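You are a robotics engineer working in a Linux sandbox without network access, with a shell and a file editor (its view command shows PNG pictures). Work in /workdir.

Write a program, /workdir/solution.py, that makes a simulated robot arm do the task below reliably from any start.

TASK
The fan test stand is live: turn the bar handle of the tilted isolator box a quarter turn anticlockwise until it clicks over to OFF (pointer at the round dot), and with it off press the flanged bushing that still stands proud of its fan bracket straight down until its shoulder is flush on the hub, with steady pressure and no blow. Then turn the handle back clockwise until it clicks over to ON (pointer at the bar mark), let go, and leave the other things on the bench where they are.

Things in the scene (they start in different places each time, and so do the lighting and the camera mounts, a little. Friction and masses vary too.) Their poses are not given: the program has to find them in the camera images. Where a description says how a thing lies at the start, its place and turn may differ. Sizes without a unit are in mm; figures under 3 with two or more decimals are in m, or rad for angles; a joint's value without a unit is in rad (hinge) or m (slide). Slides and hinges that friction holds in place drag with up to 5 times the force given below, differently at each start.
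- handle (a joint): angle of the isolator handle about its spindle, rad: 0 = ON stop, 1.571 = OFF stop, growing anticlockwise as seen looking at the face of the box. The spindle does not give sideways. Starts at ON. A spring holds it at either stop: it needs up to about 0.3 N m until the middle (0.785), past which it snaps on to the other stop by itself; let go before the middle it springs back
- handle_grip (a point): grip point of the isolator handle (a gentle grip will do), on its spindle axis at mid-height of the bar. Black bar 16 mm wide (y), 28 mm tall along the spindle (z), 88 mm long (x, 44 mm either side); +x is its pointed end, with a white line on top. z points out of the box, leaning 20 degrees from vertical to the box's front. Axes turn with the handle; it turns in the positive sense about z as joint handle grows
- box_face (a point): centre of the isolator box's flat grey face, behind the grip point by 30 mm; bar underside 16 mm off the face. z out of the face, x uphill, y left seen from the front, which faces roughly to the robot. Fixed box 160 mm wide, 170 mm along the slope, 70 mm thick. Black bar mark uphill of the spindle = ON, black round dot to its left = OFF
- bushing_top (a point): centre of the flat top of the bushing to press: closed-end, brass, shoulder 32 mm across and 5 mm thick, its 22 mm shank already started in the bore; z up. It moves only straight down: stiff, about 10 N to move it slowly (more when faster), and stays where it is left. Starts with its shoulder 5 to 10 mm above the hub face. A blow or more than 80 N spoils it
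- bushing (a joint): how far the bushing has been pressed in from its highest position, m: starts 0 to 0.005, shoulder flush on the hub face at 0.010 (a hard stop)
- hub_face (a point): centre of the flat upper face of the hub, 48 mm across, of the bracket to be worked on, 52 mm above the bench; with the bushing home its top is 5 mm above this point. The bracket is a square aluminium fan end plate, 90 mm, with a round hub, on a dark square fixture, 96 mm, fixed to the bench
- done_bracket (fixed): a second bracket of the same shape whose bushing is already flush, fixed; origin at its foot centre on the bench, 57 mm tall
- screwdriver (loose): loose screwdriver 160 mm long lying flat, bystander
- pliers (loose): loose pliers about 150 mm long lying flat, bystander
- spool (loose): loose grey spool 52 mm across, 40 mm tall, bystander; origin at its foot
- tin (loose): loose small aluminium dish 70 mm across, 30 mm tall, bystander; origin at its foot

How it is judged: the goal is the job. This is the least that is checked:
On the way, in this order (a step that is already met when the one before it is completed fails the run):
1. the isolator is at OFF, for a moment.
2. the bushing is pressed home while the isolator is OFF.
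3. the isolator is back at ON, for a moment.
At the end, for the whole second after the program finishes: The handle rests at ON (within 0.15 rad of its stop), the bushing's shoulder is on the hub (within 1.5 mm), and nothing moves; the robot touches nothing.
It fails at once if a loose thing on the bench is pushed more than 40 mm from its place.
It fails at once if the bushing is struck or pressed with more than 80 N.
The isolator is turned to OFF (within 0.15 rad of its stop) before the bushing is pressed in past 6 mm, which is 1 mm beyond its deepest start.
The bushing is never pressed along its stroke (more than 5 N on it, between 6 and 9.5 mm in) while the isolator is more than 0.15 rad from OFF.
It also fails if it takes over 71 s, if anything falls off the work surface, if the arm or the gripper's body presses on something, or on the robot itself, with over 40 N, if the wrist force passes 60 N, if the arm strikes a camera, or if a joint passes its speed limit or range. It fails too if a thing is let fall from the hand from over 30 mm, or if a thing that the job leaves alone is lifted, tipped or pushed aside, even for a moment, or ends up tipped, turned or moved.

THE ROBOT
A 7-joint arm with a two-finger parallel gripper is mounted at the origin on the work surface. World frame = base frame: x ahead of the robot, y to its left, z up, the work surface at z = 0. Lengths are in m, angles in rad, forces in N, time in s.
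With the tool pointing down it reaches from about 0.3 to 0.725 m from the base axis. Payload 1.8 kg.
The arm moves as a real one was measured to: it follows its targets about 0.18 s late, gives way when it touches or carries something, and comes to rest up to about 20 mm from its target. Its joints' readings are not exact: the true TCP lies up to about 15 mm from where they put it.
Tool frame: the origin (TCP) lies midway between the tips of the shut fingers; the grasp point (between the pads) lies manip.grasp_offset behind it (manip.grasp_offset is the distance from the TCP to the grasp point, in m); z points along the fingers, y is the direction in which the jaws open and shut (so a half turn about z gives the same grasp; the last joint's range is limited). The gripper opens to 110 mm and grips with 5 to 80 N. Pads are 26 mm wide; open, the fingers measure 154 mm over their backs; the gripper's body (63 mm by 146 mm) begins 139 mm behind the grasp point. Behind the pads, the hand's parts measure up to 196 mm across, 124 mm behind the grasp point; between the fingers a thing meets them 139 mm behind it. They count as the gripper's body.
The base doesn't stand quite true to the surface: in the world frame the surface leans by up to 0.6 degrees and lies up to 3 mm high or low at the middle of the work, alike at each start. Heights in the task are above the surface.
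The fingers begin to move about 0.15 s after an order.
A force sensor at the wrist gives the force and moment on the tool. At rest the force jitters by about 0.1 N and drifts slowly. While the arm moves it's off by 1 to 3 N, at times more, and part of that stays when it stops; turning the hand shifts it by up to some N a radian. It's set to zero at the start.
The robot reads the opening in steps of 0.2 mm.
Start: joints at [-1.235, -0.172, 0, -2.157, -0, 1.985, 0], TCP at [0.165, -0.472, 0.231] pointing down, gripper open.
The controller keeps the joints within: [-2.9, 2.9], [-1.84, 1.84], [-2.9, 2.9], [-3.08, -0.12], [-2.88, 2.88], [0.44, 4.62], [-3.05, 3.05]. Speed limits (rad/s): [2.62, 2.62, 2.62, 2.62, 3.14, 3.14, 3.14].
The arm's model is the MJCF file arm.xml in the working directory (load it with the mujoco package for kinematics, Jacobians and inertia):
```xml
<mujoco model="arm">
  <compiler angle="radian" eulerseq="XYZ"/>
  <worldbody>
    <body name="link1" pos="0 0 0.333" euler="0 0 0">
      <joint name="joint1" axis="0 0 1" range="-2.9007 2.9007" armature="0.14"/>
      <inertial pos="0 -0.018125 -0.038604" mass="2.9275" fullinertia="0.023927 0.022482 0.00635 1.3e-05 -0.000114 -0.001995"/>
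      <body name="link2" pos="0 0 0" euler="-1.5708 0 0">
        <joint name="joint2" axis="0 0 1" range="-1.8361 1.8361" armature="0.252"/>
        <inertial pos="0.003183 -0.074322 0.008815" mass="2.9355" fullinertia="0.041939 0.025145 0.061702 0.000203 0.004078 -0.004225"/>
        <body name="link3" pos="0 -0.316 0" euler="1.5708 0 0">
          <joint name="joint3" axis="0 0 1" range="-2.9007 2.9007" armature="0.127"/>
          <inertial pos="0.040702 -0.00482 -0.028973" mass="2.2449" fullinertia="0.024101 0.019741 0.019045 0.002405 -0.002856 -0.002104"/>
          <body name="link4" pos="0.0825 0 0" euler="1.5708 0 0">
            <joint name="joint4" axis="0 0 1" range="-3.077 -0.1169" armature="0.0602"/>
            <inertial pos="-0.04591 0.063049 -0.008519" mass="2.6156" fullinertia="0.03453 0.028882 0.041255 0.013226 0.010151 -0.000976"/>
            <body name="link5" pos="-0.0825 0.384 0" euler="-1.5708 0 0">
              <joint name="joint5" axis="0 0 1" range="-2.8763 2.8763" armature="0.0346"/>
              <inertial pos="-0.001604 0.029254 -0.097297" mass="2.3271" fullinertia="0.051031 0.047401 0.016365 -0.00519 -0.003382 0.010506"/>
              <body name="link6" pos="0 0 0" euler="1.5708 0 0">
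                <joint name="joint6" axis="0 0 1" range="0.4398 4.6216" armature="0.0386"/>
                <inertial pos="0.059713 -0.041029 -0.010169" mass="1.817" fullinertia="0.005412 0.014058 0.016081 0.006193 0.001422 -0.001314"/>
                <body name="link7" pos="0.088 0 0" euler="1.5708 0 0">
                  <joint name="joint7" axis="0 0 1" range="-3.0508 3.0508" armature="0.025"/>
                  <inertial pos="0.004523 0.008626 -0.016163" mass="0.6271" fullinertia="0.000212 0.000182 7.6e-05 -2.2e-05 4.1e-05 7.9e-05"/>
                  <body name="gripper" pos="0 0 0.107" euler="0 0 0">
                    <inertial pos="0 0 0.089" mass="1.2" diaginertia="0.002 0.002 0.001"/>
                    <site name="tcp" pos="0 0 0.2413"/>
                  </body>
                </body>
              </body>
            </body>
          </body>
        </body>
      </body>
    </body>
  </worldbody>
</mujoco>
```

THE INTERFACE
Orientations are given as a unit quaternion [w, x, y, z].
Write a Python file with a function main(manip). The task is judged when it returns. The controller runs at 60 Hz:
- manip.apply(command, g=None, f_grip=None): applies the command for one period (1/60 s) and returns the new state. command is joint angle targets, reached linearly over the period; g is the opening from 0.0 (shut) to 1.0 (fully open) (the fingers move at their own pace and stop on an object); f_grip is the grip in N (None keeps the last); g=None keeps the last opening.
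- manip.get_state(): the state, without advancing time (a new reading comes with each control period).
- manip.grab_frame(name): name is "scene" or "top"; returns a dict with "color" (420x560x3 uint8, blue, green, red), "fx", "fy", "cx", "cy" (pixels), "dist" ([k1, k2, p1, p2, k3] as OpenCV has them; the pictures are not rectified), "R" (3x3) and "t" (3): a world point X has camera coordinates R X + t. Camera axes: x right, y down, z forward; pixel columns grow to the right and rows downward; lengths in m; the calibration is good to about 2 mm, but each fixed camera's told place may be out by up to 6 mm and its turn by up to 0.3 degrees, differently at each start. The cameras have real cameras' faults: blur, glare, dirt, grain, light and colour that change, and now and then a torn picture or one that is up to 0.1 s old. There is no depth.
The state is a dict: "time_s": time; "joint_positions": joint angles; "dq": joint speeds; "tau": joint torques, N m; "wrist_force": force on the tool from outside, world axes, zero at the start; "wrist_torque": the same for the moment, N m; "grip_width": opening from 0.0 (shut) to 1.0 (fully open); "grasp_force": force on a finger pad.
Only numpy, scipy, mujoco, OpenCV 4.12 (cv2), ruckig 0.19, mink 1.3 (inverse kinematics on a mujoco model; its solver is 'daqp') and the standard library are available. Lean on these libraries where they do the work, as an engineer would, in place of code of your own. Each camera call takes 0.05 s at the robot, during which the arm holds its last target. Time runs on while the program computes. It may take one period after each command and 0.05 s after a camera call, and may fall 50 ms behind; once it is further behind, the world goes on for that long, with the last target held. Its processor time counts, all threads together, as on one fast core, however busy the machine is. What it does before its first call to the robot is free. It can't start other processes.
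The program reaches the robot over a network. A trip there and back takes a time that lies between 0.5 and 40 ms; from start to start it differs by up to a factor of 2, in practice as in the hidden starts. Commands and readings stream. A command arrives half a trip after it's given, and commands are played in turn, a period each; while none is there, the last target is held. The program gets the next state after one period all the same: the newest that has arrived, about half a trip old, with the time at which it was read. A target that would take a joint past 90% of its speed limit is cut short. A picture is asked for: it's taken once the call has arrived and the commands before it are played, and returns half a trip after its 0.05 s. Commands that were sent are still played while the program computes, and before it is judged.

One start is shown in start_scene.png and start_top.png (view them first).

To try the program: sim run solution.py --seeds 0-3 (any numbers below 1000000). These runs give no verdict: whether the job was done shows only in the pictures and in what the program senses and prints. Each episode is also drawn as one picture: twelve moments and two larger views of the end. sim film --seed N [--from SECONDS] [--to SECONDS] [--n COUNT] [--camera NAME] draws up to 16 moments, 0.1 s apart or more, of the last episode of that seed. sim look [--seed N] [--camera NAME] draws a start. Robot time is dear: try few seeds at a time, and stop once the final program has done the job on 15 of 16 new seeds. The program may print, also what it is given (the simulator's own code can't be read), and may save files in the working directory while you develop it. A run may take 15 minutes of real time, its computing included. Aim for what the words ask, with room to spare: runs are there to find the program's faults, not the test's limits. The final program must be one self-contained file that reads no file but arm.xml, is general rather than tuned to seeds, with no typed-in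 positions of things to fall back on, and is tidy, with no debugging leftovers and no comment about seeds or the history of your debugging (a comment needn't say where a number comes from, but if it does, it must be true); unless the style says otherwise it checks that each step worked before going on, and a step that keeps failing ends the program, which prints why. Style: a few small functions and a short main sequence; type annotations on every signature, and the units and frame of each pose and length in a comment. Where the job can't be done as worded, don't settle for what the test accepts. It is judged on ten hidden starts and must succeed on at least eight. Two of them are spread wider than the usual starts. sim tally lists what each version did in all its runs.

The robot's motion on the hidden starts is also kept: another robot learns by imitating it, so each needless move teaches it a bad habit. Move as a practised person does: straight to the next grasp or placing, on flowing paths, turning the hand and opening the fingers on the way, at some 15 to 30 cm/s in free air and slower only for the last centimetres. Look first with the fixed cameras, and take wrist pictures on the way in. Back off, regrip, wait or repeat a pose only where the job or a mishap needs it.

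View /workdir/start_scene.png

View /workdir/start_top.png

```bash
cd /workdir; ls -la; sim --help; cat arm.xml | head -5; nproc; python -V
```

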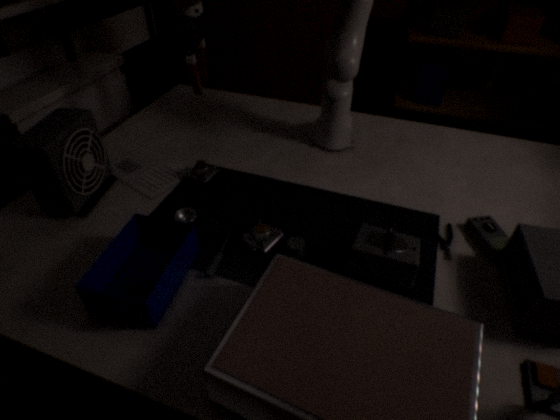

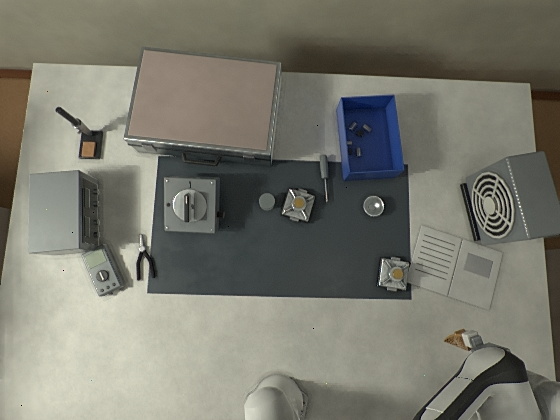

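```text
total 580
drwxr-xr-x  3 agent agent   4096 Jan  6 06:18 .
drwxr-xr-x 23 root  root    4096 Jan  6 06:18 ..
-rw-r--r--  1 agent agent   2518 Jan  1  1970 arm.xml
drwxr-xr-x  2 agent agent   4096 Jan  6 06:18 pics
-rw-r--r--  1 agent agent 279294 Jan  1  1970 start_scene.png
-rw-r--r--  1 agent agent 291560 Jan  1  1970 start_top.png
usage: sim [-h] {run,look,film,tally} ...

positional arguments:
  {run,look,film,tally}

options:
  -h, --help            show this help message and exit
<mujoco model="arm">
  <compiler angle="radian" eulerseq="XYZ"/>
  <worldbody>
    <body name="link1" pos="0 0 0.333" euler="0 0 0">
      <joint name="joint1" axis="0 0 1" range="-2.9007 2.9007" armature="0.14"/>
4
Python 3.13.15
```

```bash
cd /workdir; for c in run look film tally; do sim $c --help; done; ls pics; python -c "
import cv2
a=cv2.imread('start_top.png');cv2.imwrite('/tmp/a.png',cv2.resize(a[150:310,140:430],None,fx=5,fy=5,interpolation=cv2.INTER_CUBIC))"
```

View /tmp/a.png

```text
usage: sim run [-h] [--seeds SEEDS] [--film] program

positional arguments:
  program

options:
  -h, --help     show this help message and exit
  --seeds SEEDS
  --film
usage: sim look [-h] [--seed SEED] [--camera CAMERA]

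options:
  -h, --help       show this help message and exit
  --seed SEED
  --camera CAMERA
usage: sim film [-h] [--seed SEED] [--from START] [--to STOP] [--n N]
                [--camera CAMERA]

options:
  -h, --help       show this help message and exit
  --seed SEED
  --from START
  --to STOP
  --n N
  --camera CAMERA
usage: sim tally [-h] [program]

positional arguments:
  program

options:
  -h, --help  show this help message and exit
```

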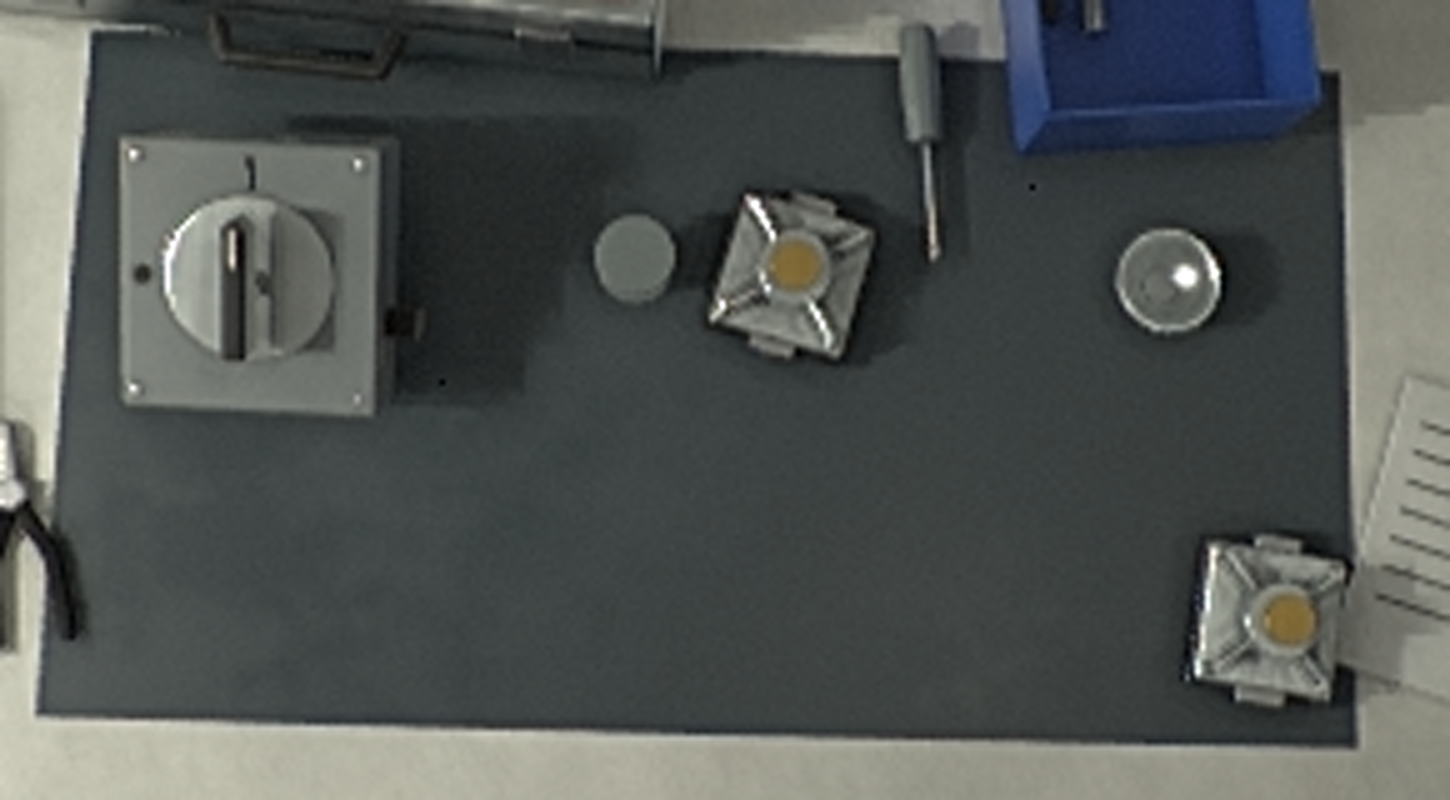

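```bash
cd /workdir; time sim look --seed 1; sim look --seed 1 --camera top; sim look --seed 1 --camera wrist; ls -la pics
```

```text
picture: /workdir/pics/look_1.png
picture: /workdir/pics/look_2.png
total 616
drwxr-xr-x 2 agent agent   4096 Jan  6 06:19 .
drwxr-xr-x 3 agent agent   4096 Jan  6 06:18 ..
-rw-r--r-- 1 agent agent 325501 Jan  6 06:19 look_1.png
-rw-r--r-- 1 agent agent 292387 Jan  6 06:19 look_2.png

real	0m6.009s
user	0m0.046s
sys	0m0.026s
refused: cameras: scene, top
```

```bash
cd /workdir; mkdir -p dev data; cat > dev/cap.py <<'E'
import numpy as np, pickle, time, os, glob
def main(manip):
    out={'top':[], 'scene':[]}
    s=manip.get_state(); print(s, manip.grasp_offset, [a for a in dir(manip) if a[0]!='_'])
    for i in range(6):
        for c in out: out[c].append(manip.grab_frame(c))
    print(manip.get_state()['time_s'])
    n=len(glob.glob('/workdir/data/cap*.pkl'))
    for c in out: print({k:v for k,v in out[c][0].items() if k!='color'})
    pickle.dump(out,open('/workdir/data/cap_%d.pkl'%time.time_ns(),'wb'))
E
time sim run dev/cap.py --seeds 0-3; ls data pics
```

```text
seed 0: ran (2.25 s)
  peaks (forces smoothed over 0.04 s; joint_speed as a share of its limit): {'wrist_N': 0.05, 'joint_speed': 0.0}
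  printed:
    {'time_s': 0.0, 'joint_positions': array([-1.23500940e+00, -1.62892458e-01,  2.79440478e-05, -2.15595791e+00,
            1.54459808e-06,  1.98537103e+00,  1.77689997e-05]), 'dq': array([-0.00347864, -0.00120527, -0.00285016,  0.00013285,  0.00198396,
            0.00503644, -0.00017139]), 'tau': array([ -0.19361742, -28.88932086,  -0.31764387,  25.67223787,
             0.75099231,   2.73457542,  -0.08945844]), 'wrist_force': array([0., 0., 0.]), 'wrist_torque': array([-0.00215246, -0.00139229, -0.00323764]), 'grasp_force': 0.0, 'grip_width': 1.0003981900452488} 0.0189 ['MotionError', 'apply', 'get_state', 'grab_frame', 'grasp_offset']
    0.9417
    {'fx': 377.475, 'fy': 377.06666666666666, 'cx': 287.94083333333333, 'cy': 210.02499999999998, 'dist': array([-5.457e-02,  6.415e-02,  2.800e-04, -1.000e-05, -2.073e-02]), 'R': array([[-0.00735635, -0.99994679,  0.0072313 ],
           [-0.98673018,  0.00608575, -0.16225449],
           [ 0.16220185, -0.00832895, -0.98672245]]), 't': array([-0.00324967,  0.57923936,  1.14359113])}
    {'fx': 376.075, 'fy': 375.90000000000003, 'cx': 280.375, 'cy': 209.85, 'dist': array([-0.028 ,  0.0185,  0.    ,  0.    ,  0.    ]), 'R': array([[-3.51524672e-01,  9.36178320e-01, -7.47225263e-04],
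           [ 6.35417979e-01,  2.38006158e-01, -7.34572706e-01],
           [-6.87513197e-01, -2.58695230e-01, -6.78529573e-01]]), 't': array([ 0.18726063, -0.29080981,  1.5061272 ])}
seed 1: ran (2.13 s)
  peaks (forces smoothed over 0.04 s; joint_speed as a share of its limit): {'wrist_N': 0.05, 'joint_speed': 0.0}
  printed:
    {'time_s': 0.0, 'joint_positions': array([-1.23499806e+00, -1.62882062e-01,  1.21245577e-05, -2.15596920e+00,
            4.74899162e-06,  1.98540104e+00, -4.65221589e-06]), 'dq': array([-2.97445701e-03,  7.51667396e-05,  3.72782967e-03,  3.11554776e-03,
            2.41674800e-03,  2.41935845e-03,  8.16389166e-04]), 'tau': array([ -0.19136488, -28.8725598 ,  -0.30958622,  25.69219003,
             0.76592285,   2.74101284,  -0.08972087]), 'wrist_force': array([0., 0., 0.]), 'wrist_torque': array([ 0.00319493, -0.00730986,  0.0021627 ]), 'grasp_force': 0.0, 'grip_width': 1.0003981900452488} 0.0189 ['MotionError', 'apply', 'get_state', 'grab_frame', 'grasp_offset']
    0.8167
    {'fx': 377.475, 'fy': 377.06666666666666, 'cx': 287.94083333333333, 'cy': 210.02499999999998, 'dist': array([-5.457e-02,  6.415e-02,  2.800e-04, -1.000e-05, -2.073e-02]), 'R': array([[-0.01991854, -0.9998008 ,  0.00127314],
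           [-0.98509691,  0.01940798, -0.17090175],
           [ 0.17084299, -0.00465828, -0.98528725]]), 't': array([0.01918891, 0.57506881, 1.16210111])}
    {'fx': 376.075, 'fy': 375.90000000000003, 'cx': 280.375, 'cy': 209.85, 'dist': array([-0.028 ,  0.0185,  0.    ,  0.    ,  0.    ]), 'R': array([[-3.16292549e-01,  9.48661457e-01, -6.80979930e-04],
           [ 6.32567359e-01,  2.10368775e-01, -7.45388164e-01],
           [-7.06977765e-01, -2.36191488e-01, -6.66630348e-01]]), 't': array([ 0.15983452, -0.29649386,  1.48678291])}
seed 2: ran (2.13 s)
  peaks (forces smoothed over 0.04 s; joint_speed as a share of its limit): {'wrist_N': 0.05, 'joint_speed': 0.0}
  printed:
    {'time_s': 0.0, 'joint_positions': array([-1.23498279e+00, -1.62881674e-01,  1.94202247e-05, -2.15595897e+00,
           -7.59244186e-06,  1.98541014e+00,  2.90753436e-06]), 'dq': array([ 0.00211843,  0.0014508 ,  0.00207146, -0.0023807 ,  0.00199113,
            0.00066013, -0.00024938]), 'tau': array([ -0.1939198 , -28.88794455,  -0.33463694,  25.67205504,
             0.75558418,   2.73571296,  -0.10758817]), 'wrist_force': array([0., 0., 0.]), 'wrist_torque': array([ 0.00080463,  0.00419782, -0.00228629]), 'grasp_force': 0.0, 'grip_width': 1.0003981900452488} 0.0189 ['MotionError', 'apply', 'get_state', 'grab_frame', 'grasp_offset']
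    0.8167
    {'fx': 377.475, 'fy': 377.06666666666666, 'cx': 287.94083333333333, 'cy': 210.02499999999998, 'dist': array([-5.457e-02,  6.415e-02,  2.800e-04, -1.000e-05, -2.073e-02]), 'R': array([[ 0.01418038, -0.99936128,  0.03280165],
           [-0.98596872, -0.01943218, -0.16579528],
           [ 0.16632679, -0.02999036, -0.98561452]]), 't': array([-0.01593754,  0.58199732,  1.16836967])}
    {'fx': 376.075, 'fy': 375.90000000000003, 'cx': 280.375, 'cy': 209.85, 'dist': array([-0.028 ,  0.0185,  0.    ,  0.    ,  0.    ]), 'R': array([[-0.35150267,  0.93584114, -0.02544068],
           [ 0.63379331,  0.21787715, -0.74218299],
           [-0.68902243, -0.27700343, -0.66971425]]), 't': array([ 0.20807525, -0.30096103,  1.51176957])}
seed 3: ran (2.13 s)
  peaks (forces smoothed over 0.04 s; joint_speed as a share of its limit): {'wrist_N': 0.05, 'joint_speed': 0.0}
  printed:
    {'time_s': 0.0, 'joint_positions': array([-1.23499379e+00, -1.62883715e-01,  8.09042500e-06, -2.15596026e+00,
            2.00161114e-05,  1.98539506e+00,  6.48445618e-06]), 'dq': array([ 0.00031873,  0.00213126, -0.00067515, -0.00157795,  0.00032073,
           -0.00229555, -0.000699  ]), 'tau': array([ -0.17690296, -28.880787  ,  -0.32588618,  25.65674796,
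             0.75514842,   2.7454415 ,  -0.08622277]), 'wrist_force': array([0., 0., 0.]), 'wrist_torque': array([-0.00212637, -0.00295603, -0.00452029]), 'grasp_force': 0.0, 'grip_width': 1.0003981900452488} 0.0189 ['MotionError', 'apply', 'get_state', 'grab_frame', 'grasp_offset']
    0.825
    {'fx': 377.475, 'fy': 377.06666666666666, 'cx': 287.94083333333333, 'cy': 210.02499999999998, 'dist': array([-5.457e-02,  6.415e-02,  2.800e-04, -1.000e-05, -2.073e-02]), 'R': array([[ 0.02328583, -0.99972765, -0.00155045],
           [-0.99039997, -0.02285714, -0.13632844],
           [ 0.13625587,  0.00471008, -0.99066248]]), 't': array([0.0064177 , 0.55965686, 1.18444825])}
    {'fx': 376.075, 'fy': 375.90000000000003, 'cx': 280.375, 'cy': 209.85, 'dist': array([-0.028 ,  0.0185,  0.    ,  0.    ,  0.    ]), 'R': array([[-0.34317544,  0.93915652, -0.0146847 ],
           [ 0.63628459,  0.22094638, -0.73913776],
           [-0.69092151, -0.26299757, -0.67339419]]), 't': array([ 0.20194331, -0.3026105 ,  1.50942325])}
4 run
data:
cap_1799216385693988308.pkl
cap_1799216386570180588.pkl
cap_1799216386851210185.pkl
cap_1799216387124331965.pkl

pics:
look_1.png
look_2.png

real	0m19.818s
user	0m0.056s
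sys	0m0.025s
```

```bash
cd /workdir; cat > dev/cap.py <<'E'
import numpy as np, pickle
def main(manip):
    out={'top':[], 'scene':[]}
    for i in range(6):
        for c in out: out[c].append(manip.grab_frame(c))
    key='%07d'%(abs(out['top'][0]['t'][2])*1e6)
    print('KEY',key)
    pickle.dump(out,open('/workdir/data/k%s.pkl'%key,'wb'))
E
sim run dev/cap.py --seeds 4-15 | grep -E "^seed|KEY" | paste - - | tee /tmp/keys
python - <<'E'
import re,os,glob,pickle
for l in open('/tmp/keys'):
    s=re.search(r'seed (\d+)',l)[1];k=re.search(r'KEY (\d+)',l)[1]
    os.rename(f'data/k{k}.pkl',f'data/s{s}.pkl')
for f in glob.glob('data/cap*'):
    z=pickle.load(open(f,'rb'))['top'][0]['t'][2]
    s=min(range(4),key=lambda i:abs([1.14359,1.16210,1.16837,1.18445][i]-z)); os.rename(f,f'data/s{s}.pkl')
import cv2,numpy as np
for c in ['top','scene']:
  for b in range(2):
    ims=[pickle.load(open(f'data/s{s}.pkl','rb'))[c][0]['color'] for s in range(b*8,b*8+8)]
    ims.append(ims[0]*0)
    cv2.imwrite(f'/tmp/{c}{b}.png',np.vstack([np.hstack(ims[i*3:i*3+3]) for i in range(3)]))
E
```

View /tmp/top0.png

View /tmp/scene0.png

View /tmp/top1.png

View /tmp/scene1.png

```text
seed 4: ran (2.18 s)	    KEY 1164146
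seed 5: ran (2.24 s)	    KEY 1159378
seed 6: ran (2.18 s)	    KEY 1164511
seed 7: ran (2.16 s)	    KEY 1144543
seed 8: ran (2.14 s)	    KEY 1167871
seed 9: ran (2.13 s)	    KEY 1164997
seed 10: ran (2.21 s)	    KEY 1194603
seed 11: ran (2.15 s)	    KEY 1176252
seed 12: ran (2.18 s)	    KEY 1160904
seed 13: ran (2.13 s)	    KEY 1181141
seed 14: ran (2.13 s)	    KEY 1179219
seed 15: ran (2.13 s)	    KEY 1175382
```

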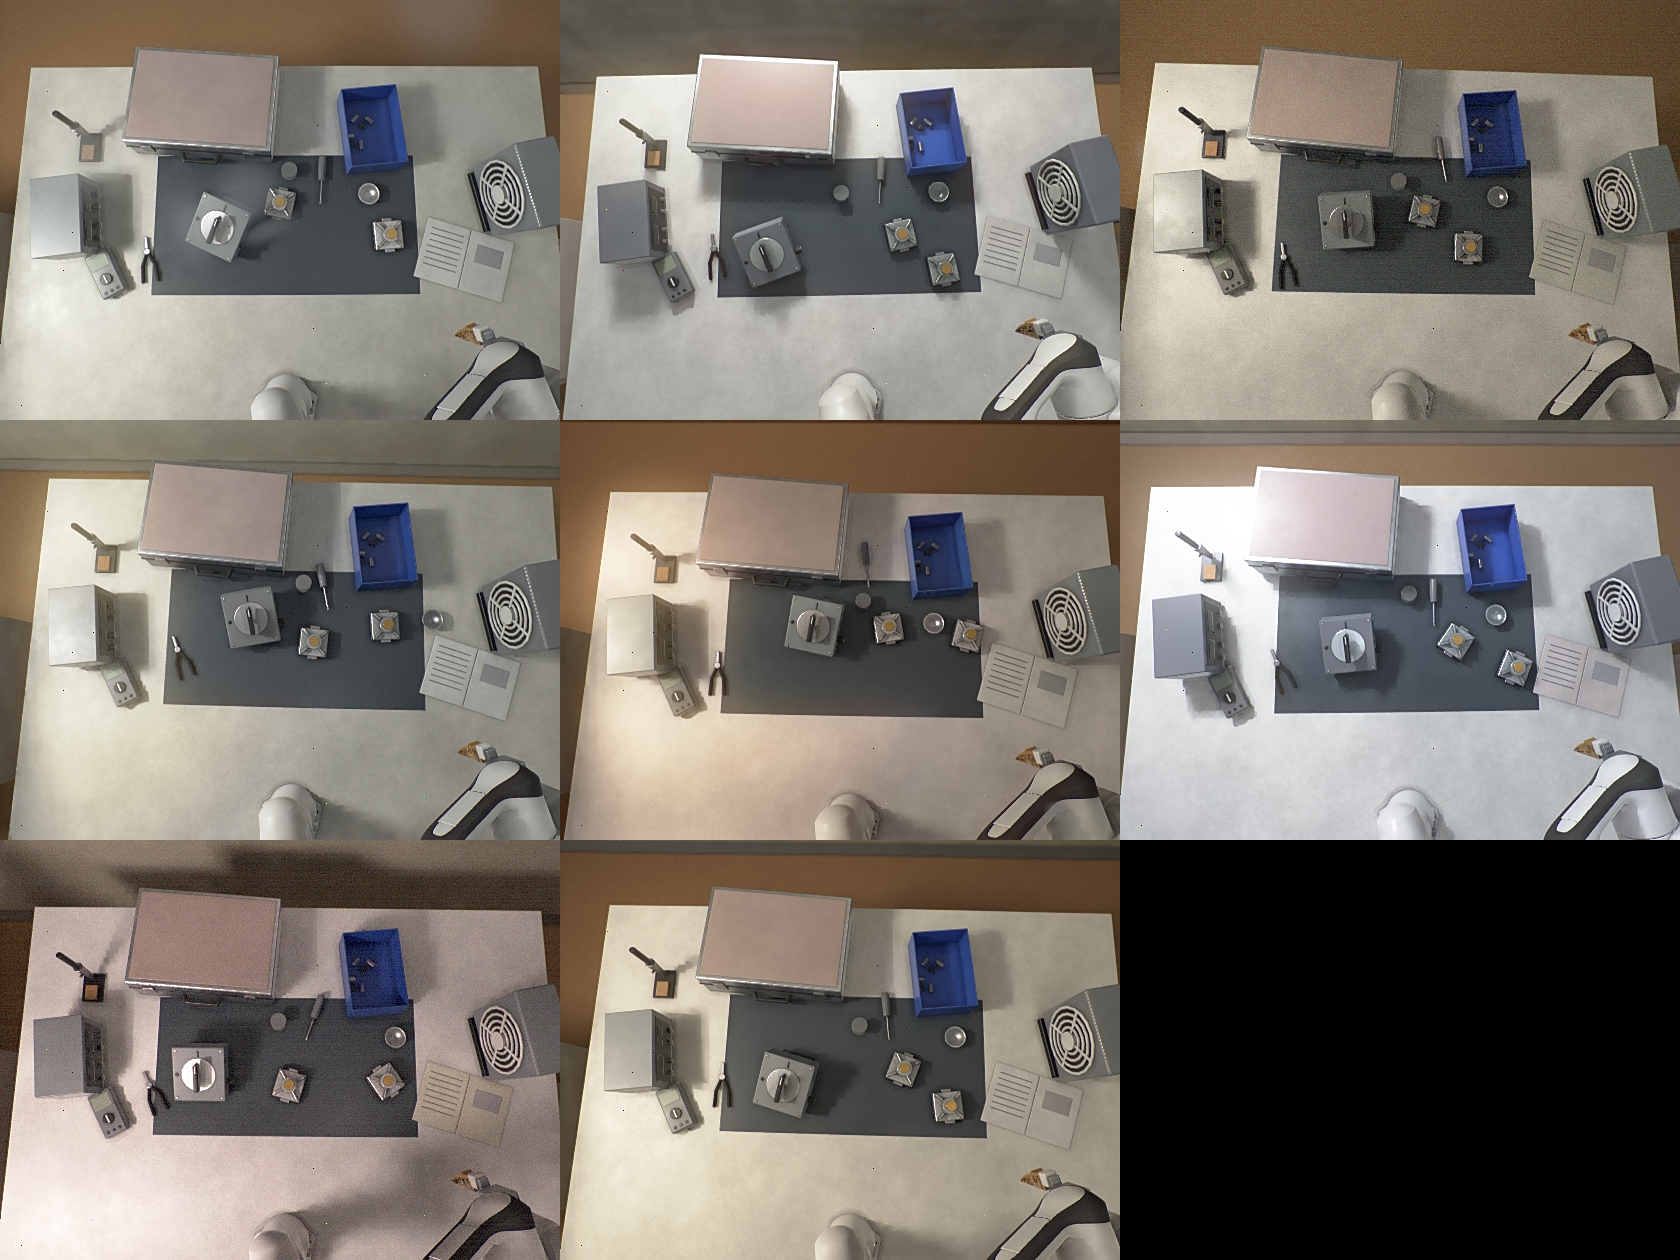

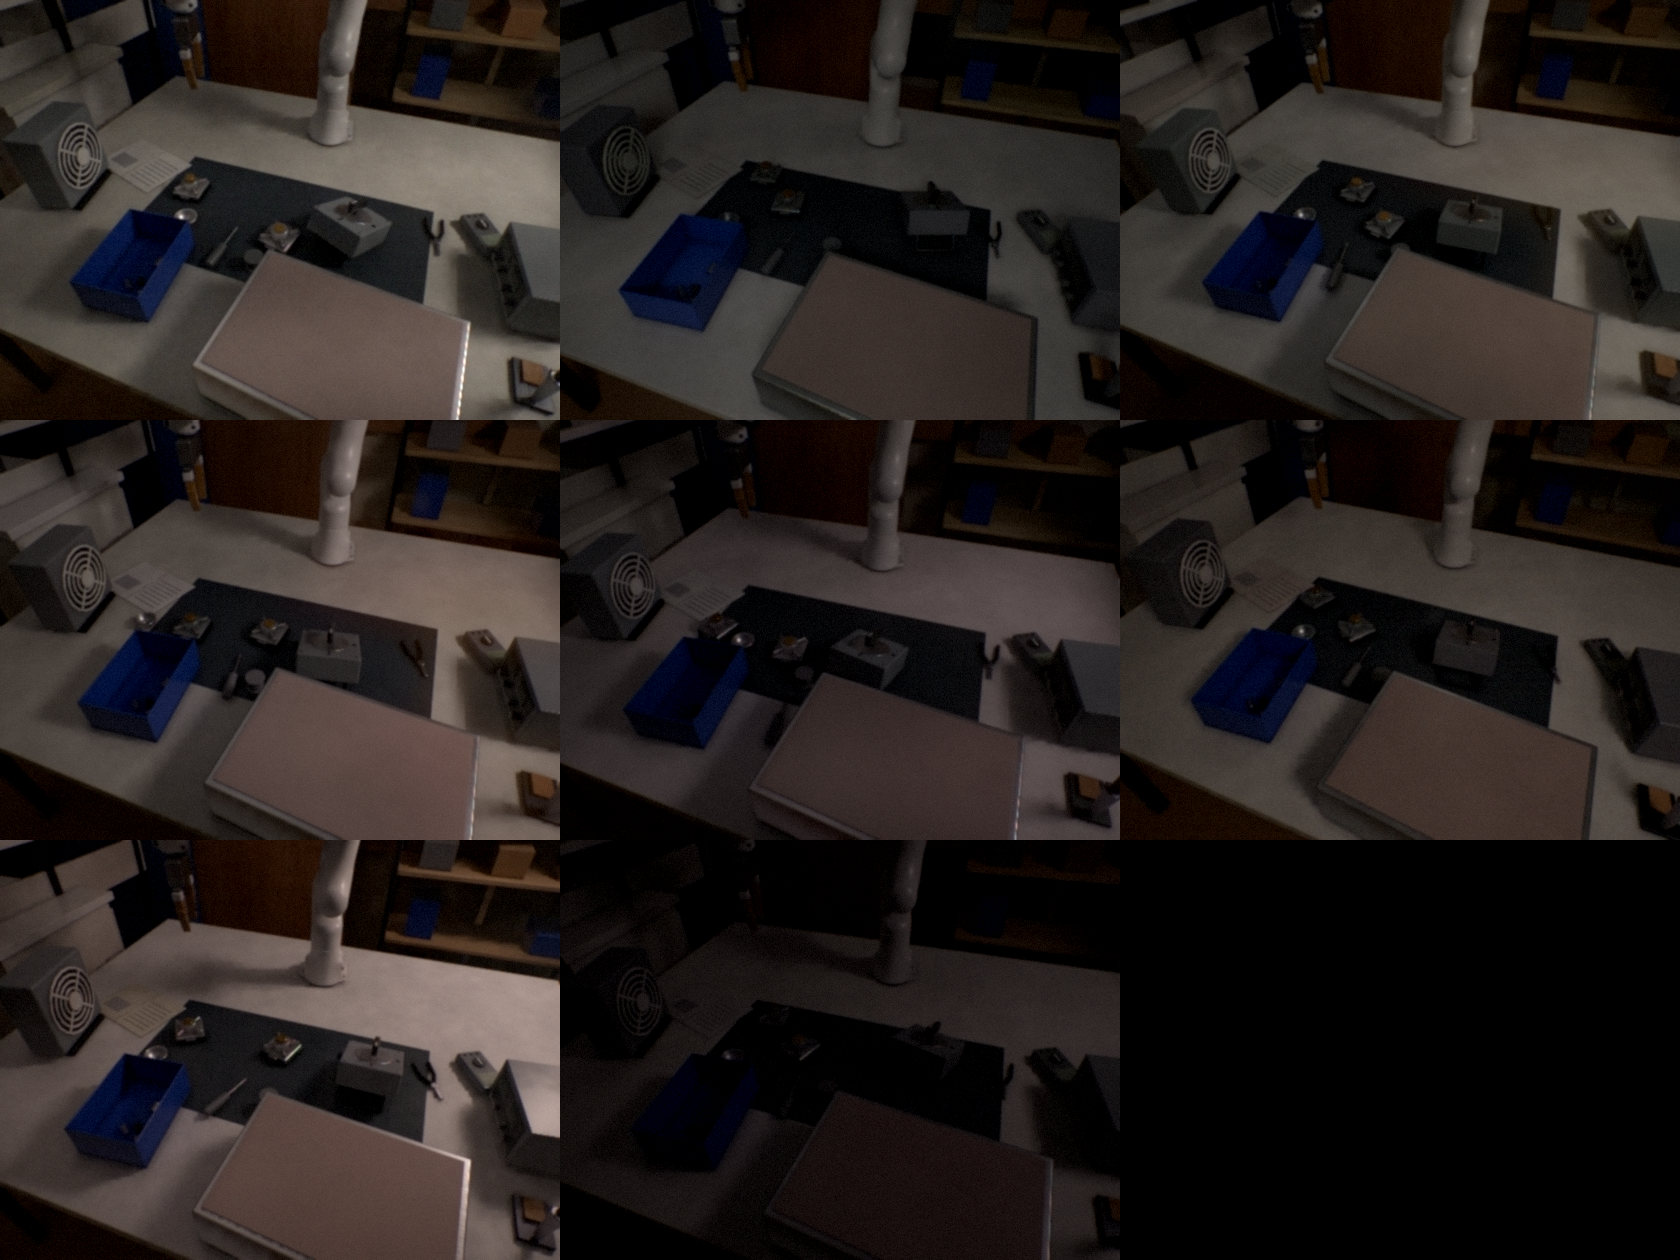

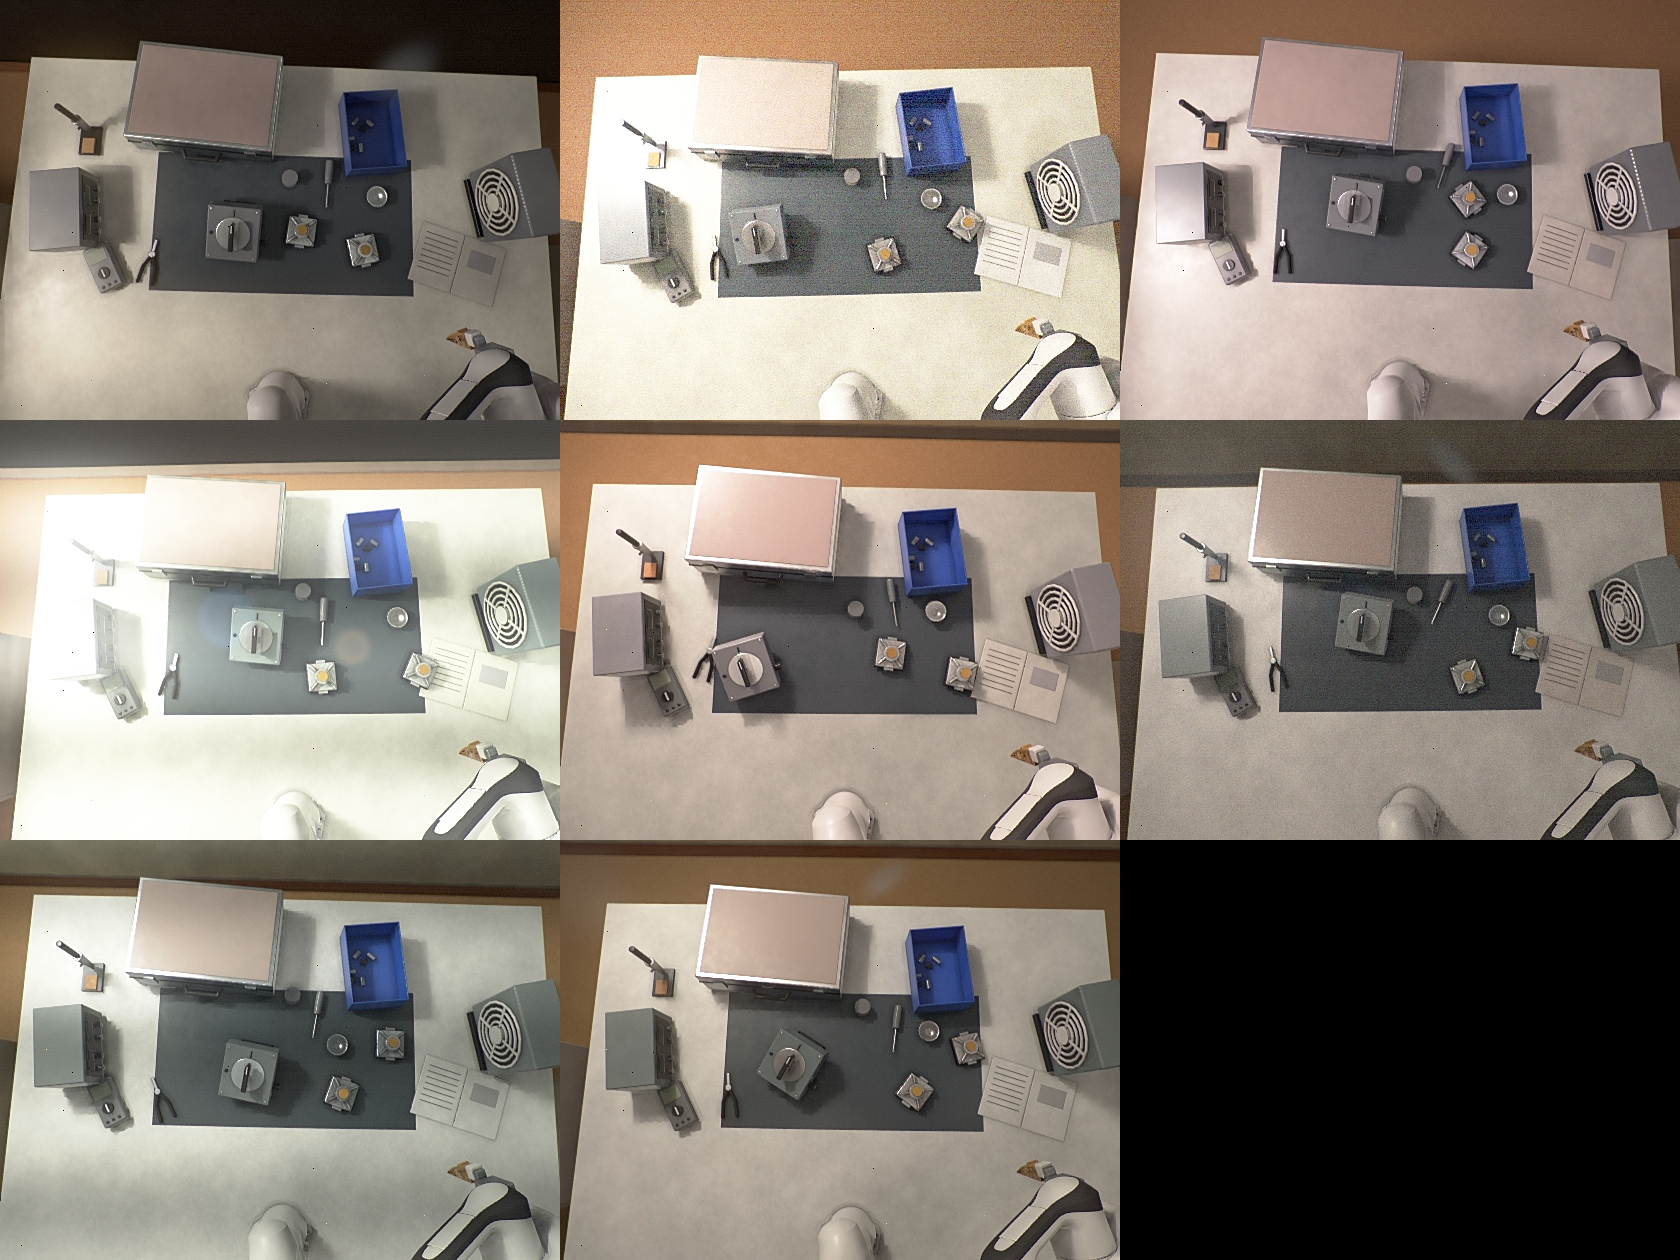

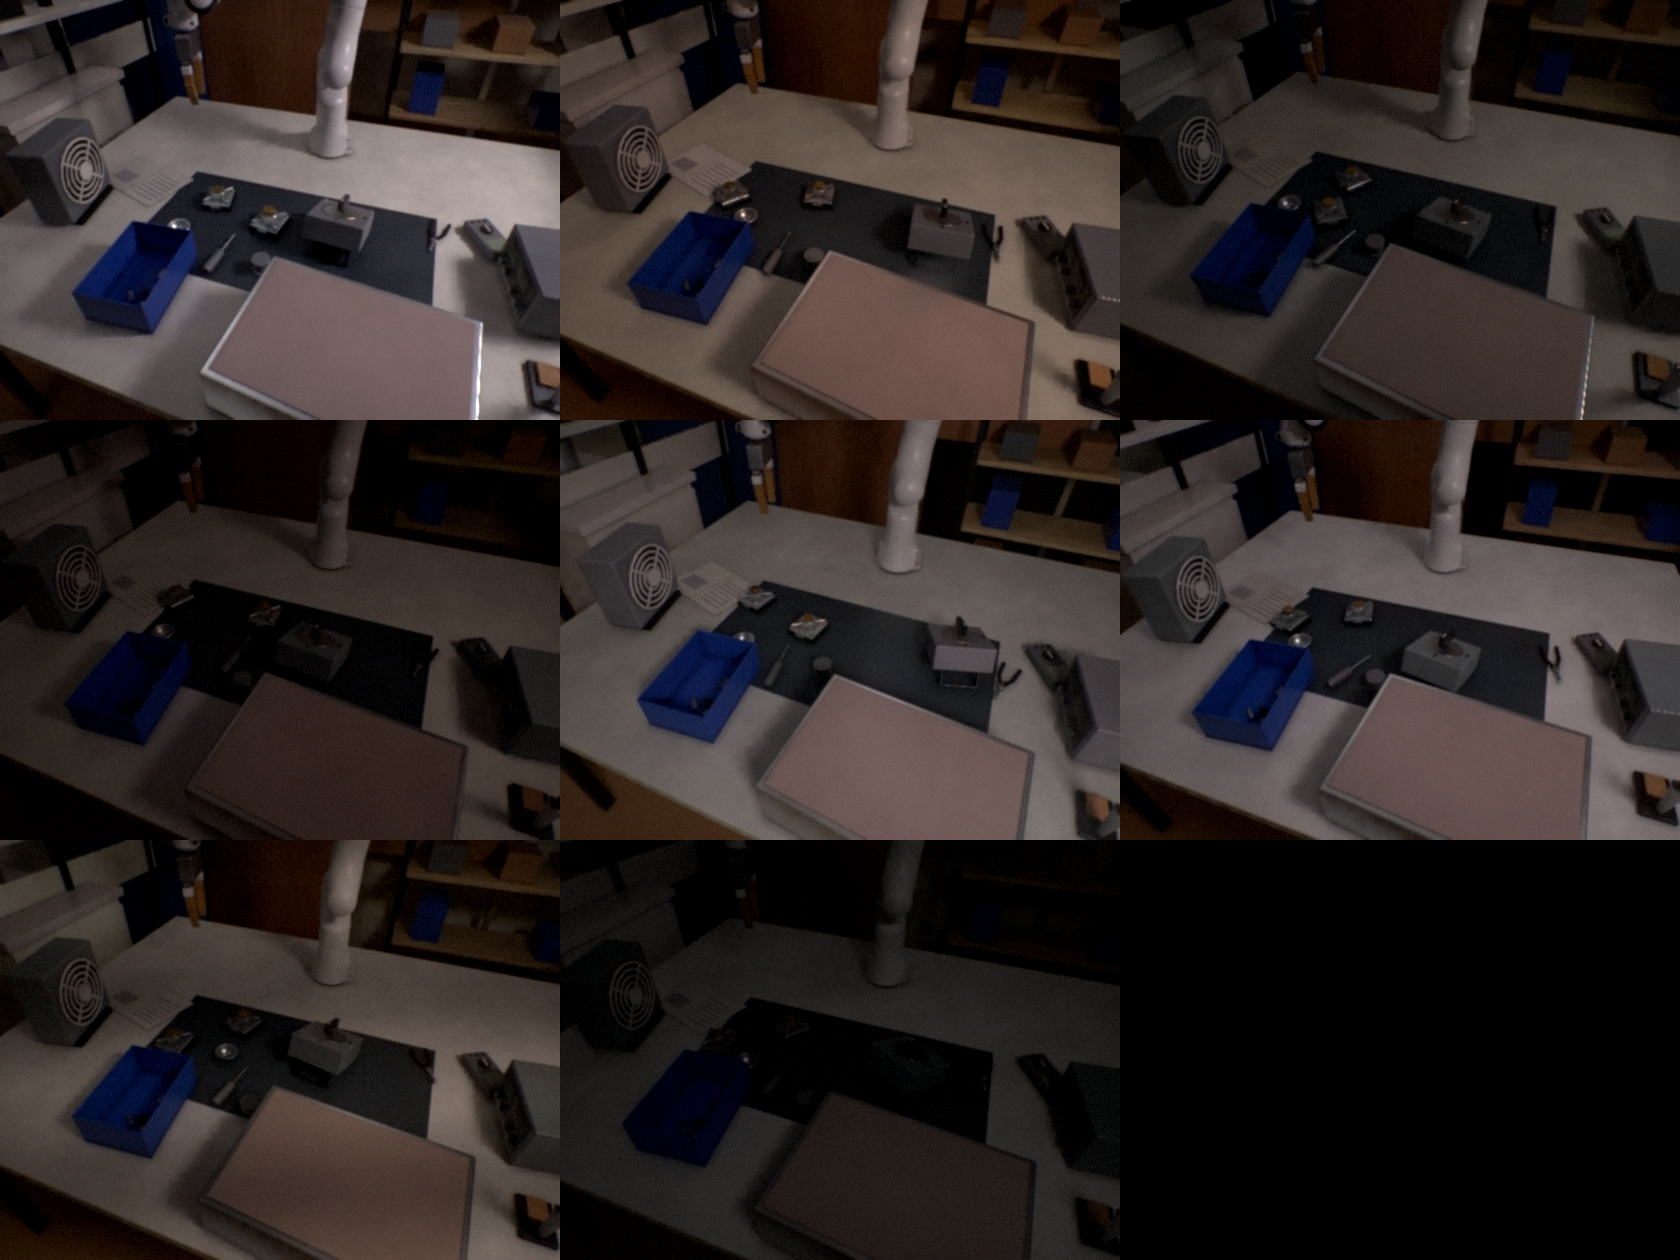

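```bash
cd /workdir; cat > dev/common.py <<'E'
import numpy as np, cv2, pickle
def load(s):
    d=pickle.load(open(f'/workdir/data/s{s}.pkl','rb')); o={}
    for c in d:
        f=dict(d[c][0]); f['all']=np.array([x['color'] for x in d[c]]).astype(np.float32); f['img']=f['all'].mean(0); o[c]=f
    return o
def K(f): return np.array([[f['fx'],0,f['cx']],[0,f['fy'],f['cy']],[0,0,1]])
def proj(f,P):
    P=np.asarray(P,float); sh=P.shape[:-1]
    return cv2.projectPoints(P.reshape(-1,3),cv2.Rodrigues(f['R'])[0],f['t'],K(f),f['dist'])[0].reshape(*sh,2)
def ray(f,uv):
    n=cv2.undistortPoints(np.array(uv,float).reshape(1,1,2),K(f),f['dist']).ravel()
    return -f['R'].T@f['t'], f['R'].T@np.array([*n,1])
def back(f,uv,z):
    c,d=ray(f,uv); return c+d*(z-c[2])/d[2]
def crop(img,uv,h,k):
    M=np.array([[1/k,0,uv[0]-h],[0,1/k,uv[1]-h]])
    return cv2.warpAffine(img,M,(2*h*k,2*h*k),flags=cv2.INTER_CUBIC|cv2.WARP_INVERSE_MAP)
def brass(f):
    im=cv2.GaussianBlur(f['img'],(0,0),1); y=(np.minimum(im[...,2],im[...,1]*1.2)-im[...,0])/(im.mean(2)+20)
    r=cv2.GaussianBlur(y,(0,0),3)-cv2.GaussianBlur(y,(0,0),8); r[:160]=0;r[300:]=0;r[:,:140]=0;r[:,450:]=0
    o=[]
    for i in range(2):
        v,u=np.unravel_index(r.argmax(),r.shape); o.append((u,v)); r[v-15:v+15,u-15:u+15]=0
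    return sorted(o)
E
cat > dev/v1.py <<'E'
from common import *
for b in range(2):
  rows=[]
  for s in range(b*8,b*8+8):
    d=load(s); row=[]
    for uv in brass(d['top']):
        P=back(d['top'],uv,.06); print(s,P.round(3),end=' ')
        row.append(crop(d['top']['img'],uv,22,5))
        c=crop(d['scene']['img'],proj(d['scene'],P),22,5); row.append(255*(c.clip(0)/np.percentile(c,99.5))**.7)
    print()
    rows.append(np.hstack(row))
  cv2.imwrite(f'/tmp/b{b}.png',np.hstack([np.vstack(rows[:4]),np.vstack(rows[4:])]).clip(0,255))
for c in d: print(-d[c]['R'].T@d[c]['t'])
E
cd dev; python v1.py
```

View /tmp/b0.png

View /tmp/b1.png

```text
0 [0.606 0.021 0.06 ] 0 [ 0.503 -0.33   0.06 ] 
1 [ 0.497 -0.161  0.06 ] 1 [ 0.384 -0.294  0.06 ] 
2 [ 0.585 -0.06   0.06 ] 2 [ 0.469 -0.204  0.06 ] 
3 [ 0.523 -0.064  0.06 ] 3 [ 0.583 -0.3    0.06 ] 
4 [ 0.592 -0.119  0.06 ] 4 [ 0.572 -0.381  0.06 ] 
5 [ 0.535 -0.161  0.06 ] 5 [ 0.444 -0.347  0.06 ] 
6 [ 0.473 -0.014  0.06 ] 6 [ 0.489 -0.324  0.06 ] 
7 [ 0.524 -0.159  0.06 ] 7 [ 0.41  -0.304  0.06 ] 
8 [ 0.512 -0.06   0.06 ] 8 [ 0.457 -0.259  0.06 ] 
9 [ 0.442 -0.112  0.06 ] 9 [ 0.536 -0.383  0.06 ] 
10 [ 0.6   -0.209  0.06 ] 10 [ 0.434 -0.213  0.06 ] 
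11 [ 0.424 -0.091  0.06 ] 11 [ 0.444 -0.411  0.06 ] 
12 [ 0.505 -0.139  0.06 ] 12 [ 0.44  -0.371  0.06 ] 
13 [ 0.424 -0.181  0.06 ] 13 [ 0.529 -0.386  0.06 ] 
14 [ 0.422 -0.177  0.06 ] 14 [ 0.587 -0.337  0.06 ] 
15 [ 0.435 -0.2    0.06 ] 15 [ 0.582 -0.376  0.06 ] 
[0.37571532 0.01741212 1.24859228]
[1.28830806 0.25868157 0.78015453]
[ WARN:0@0.570] global loadsave.cpp:1063 imwrite_ Unsupported depth image for selected encoder is fallbacked to CV_8U.
```

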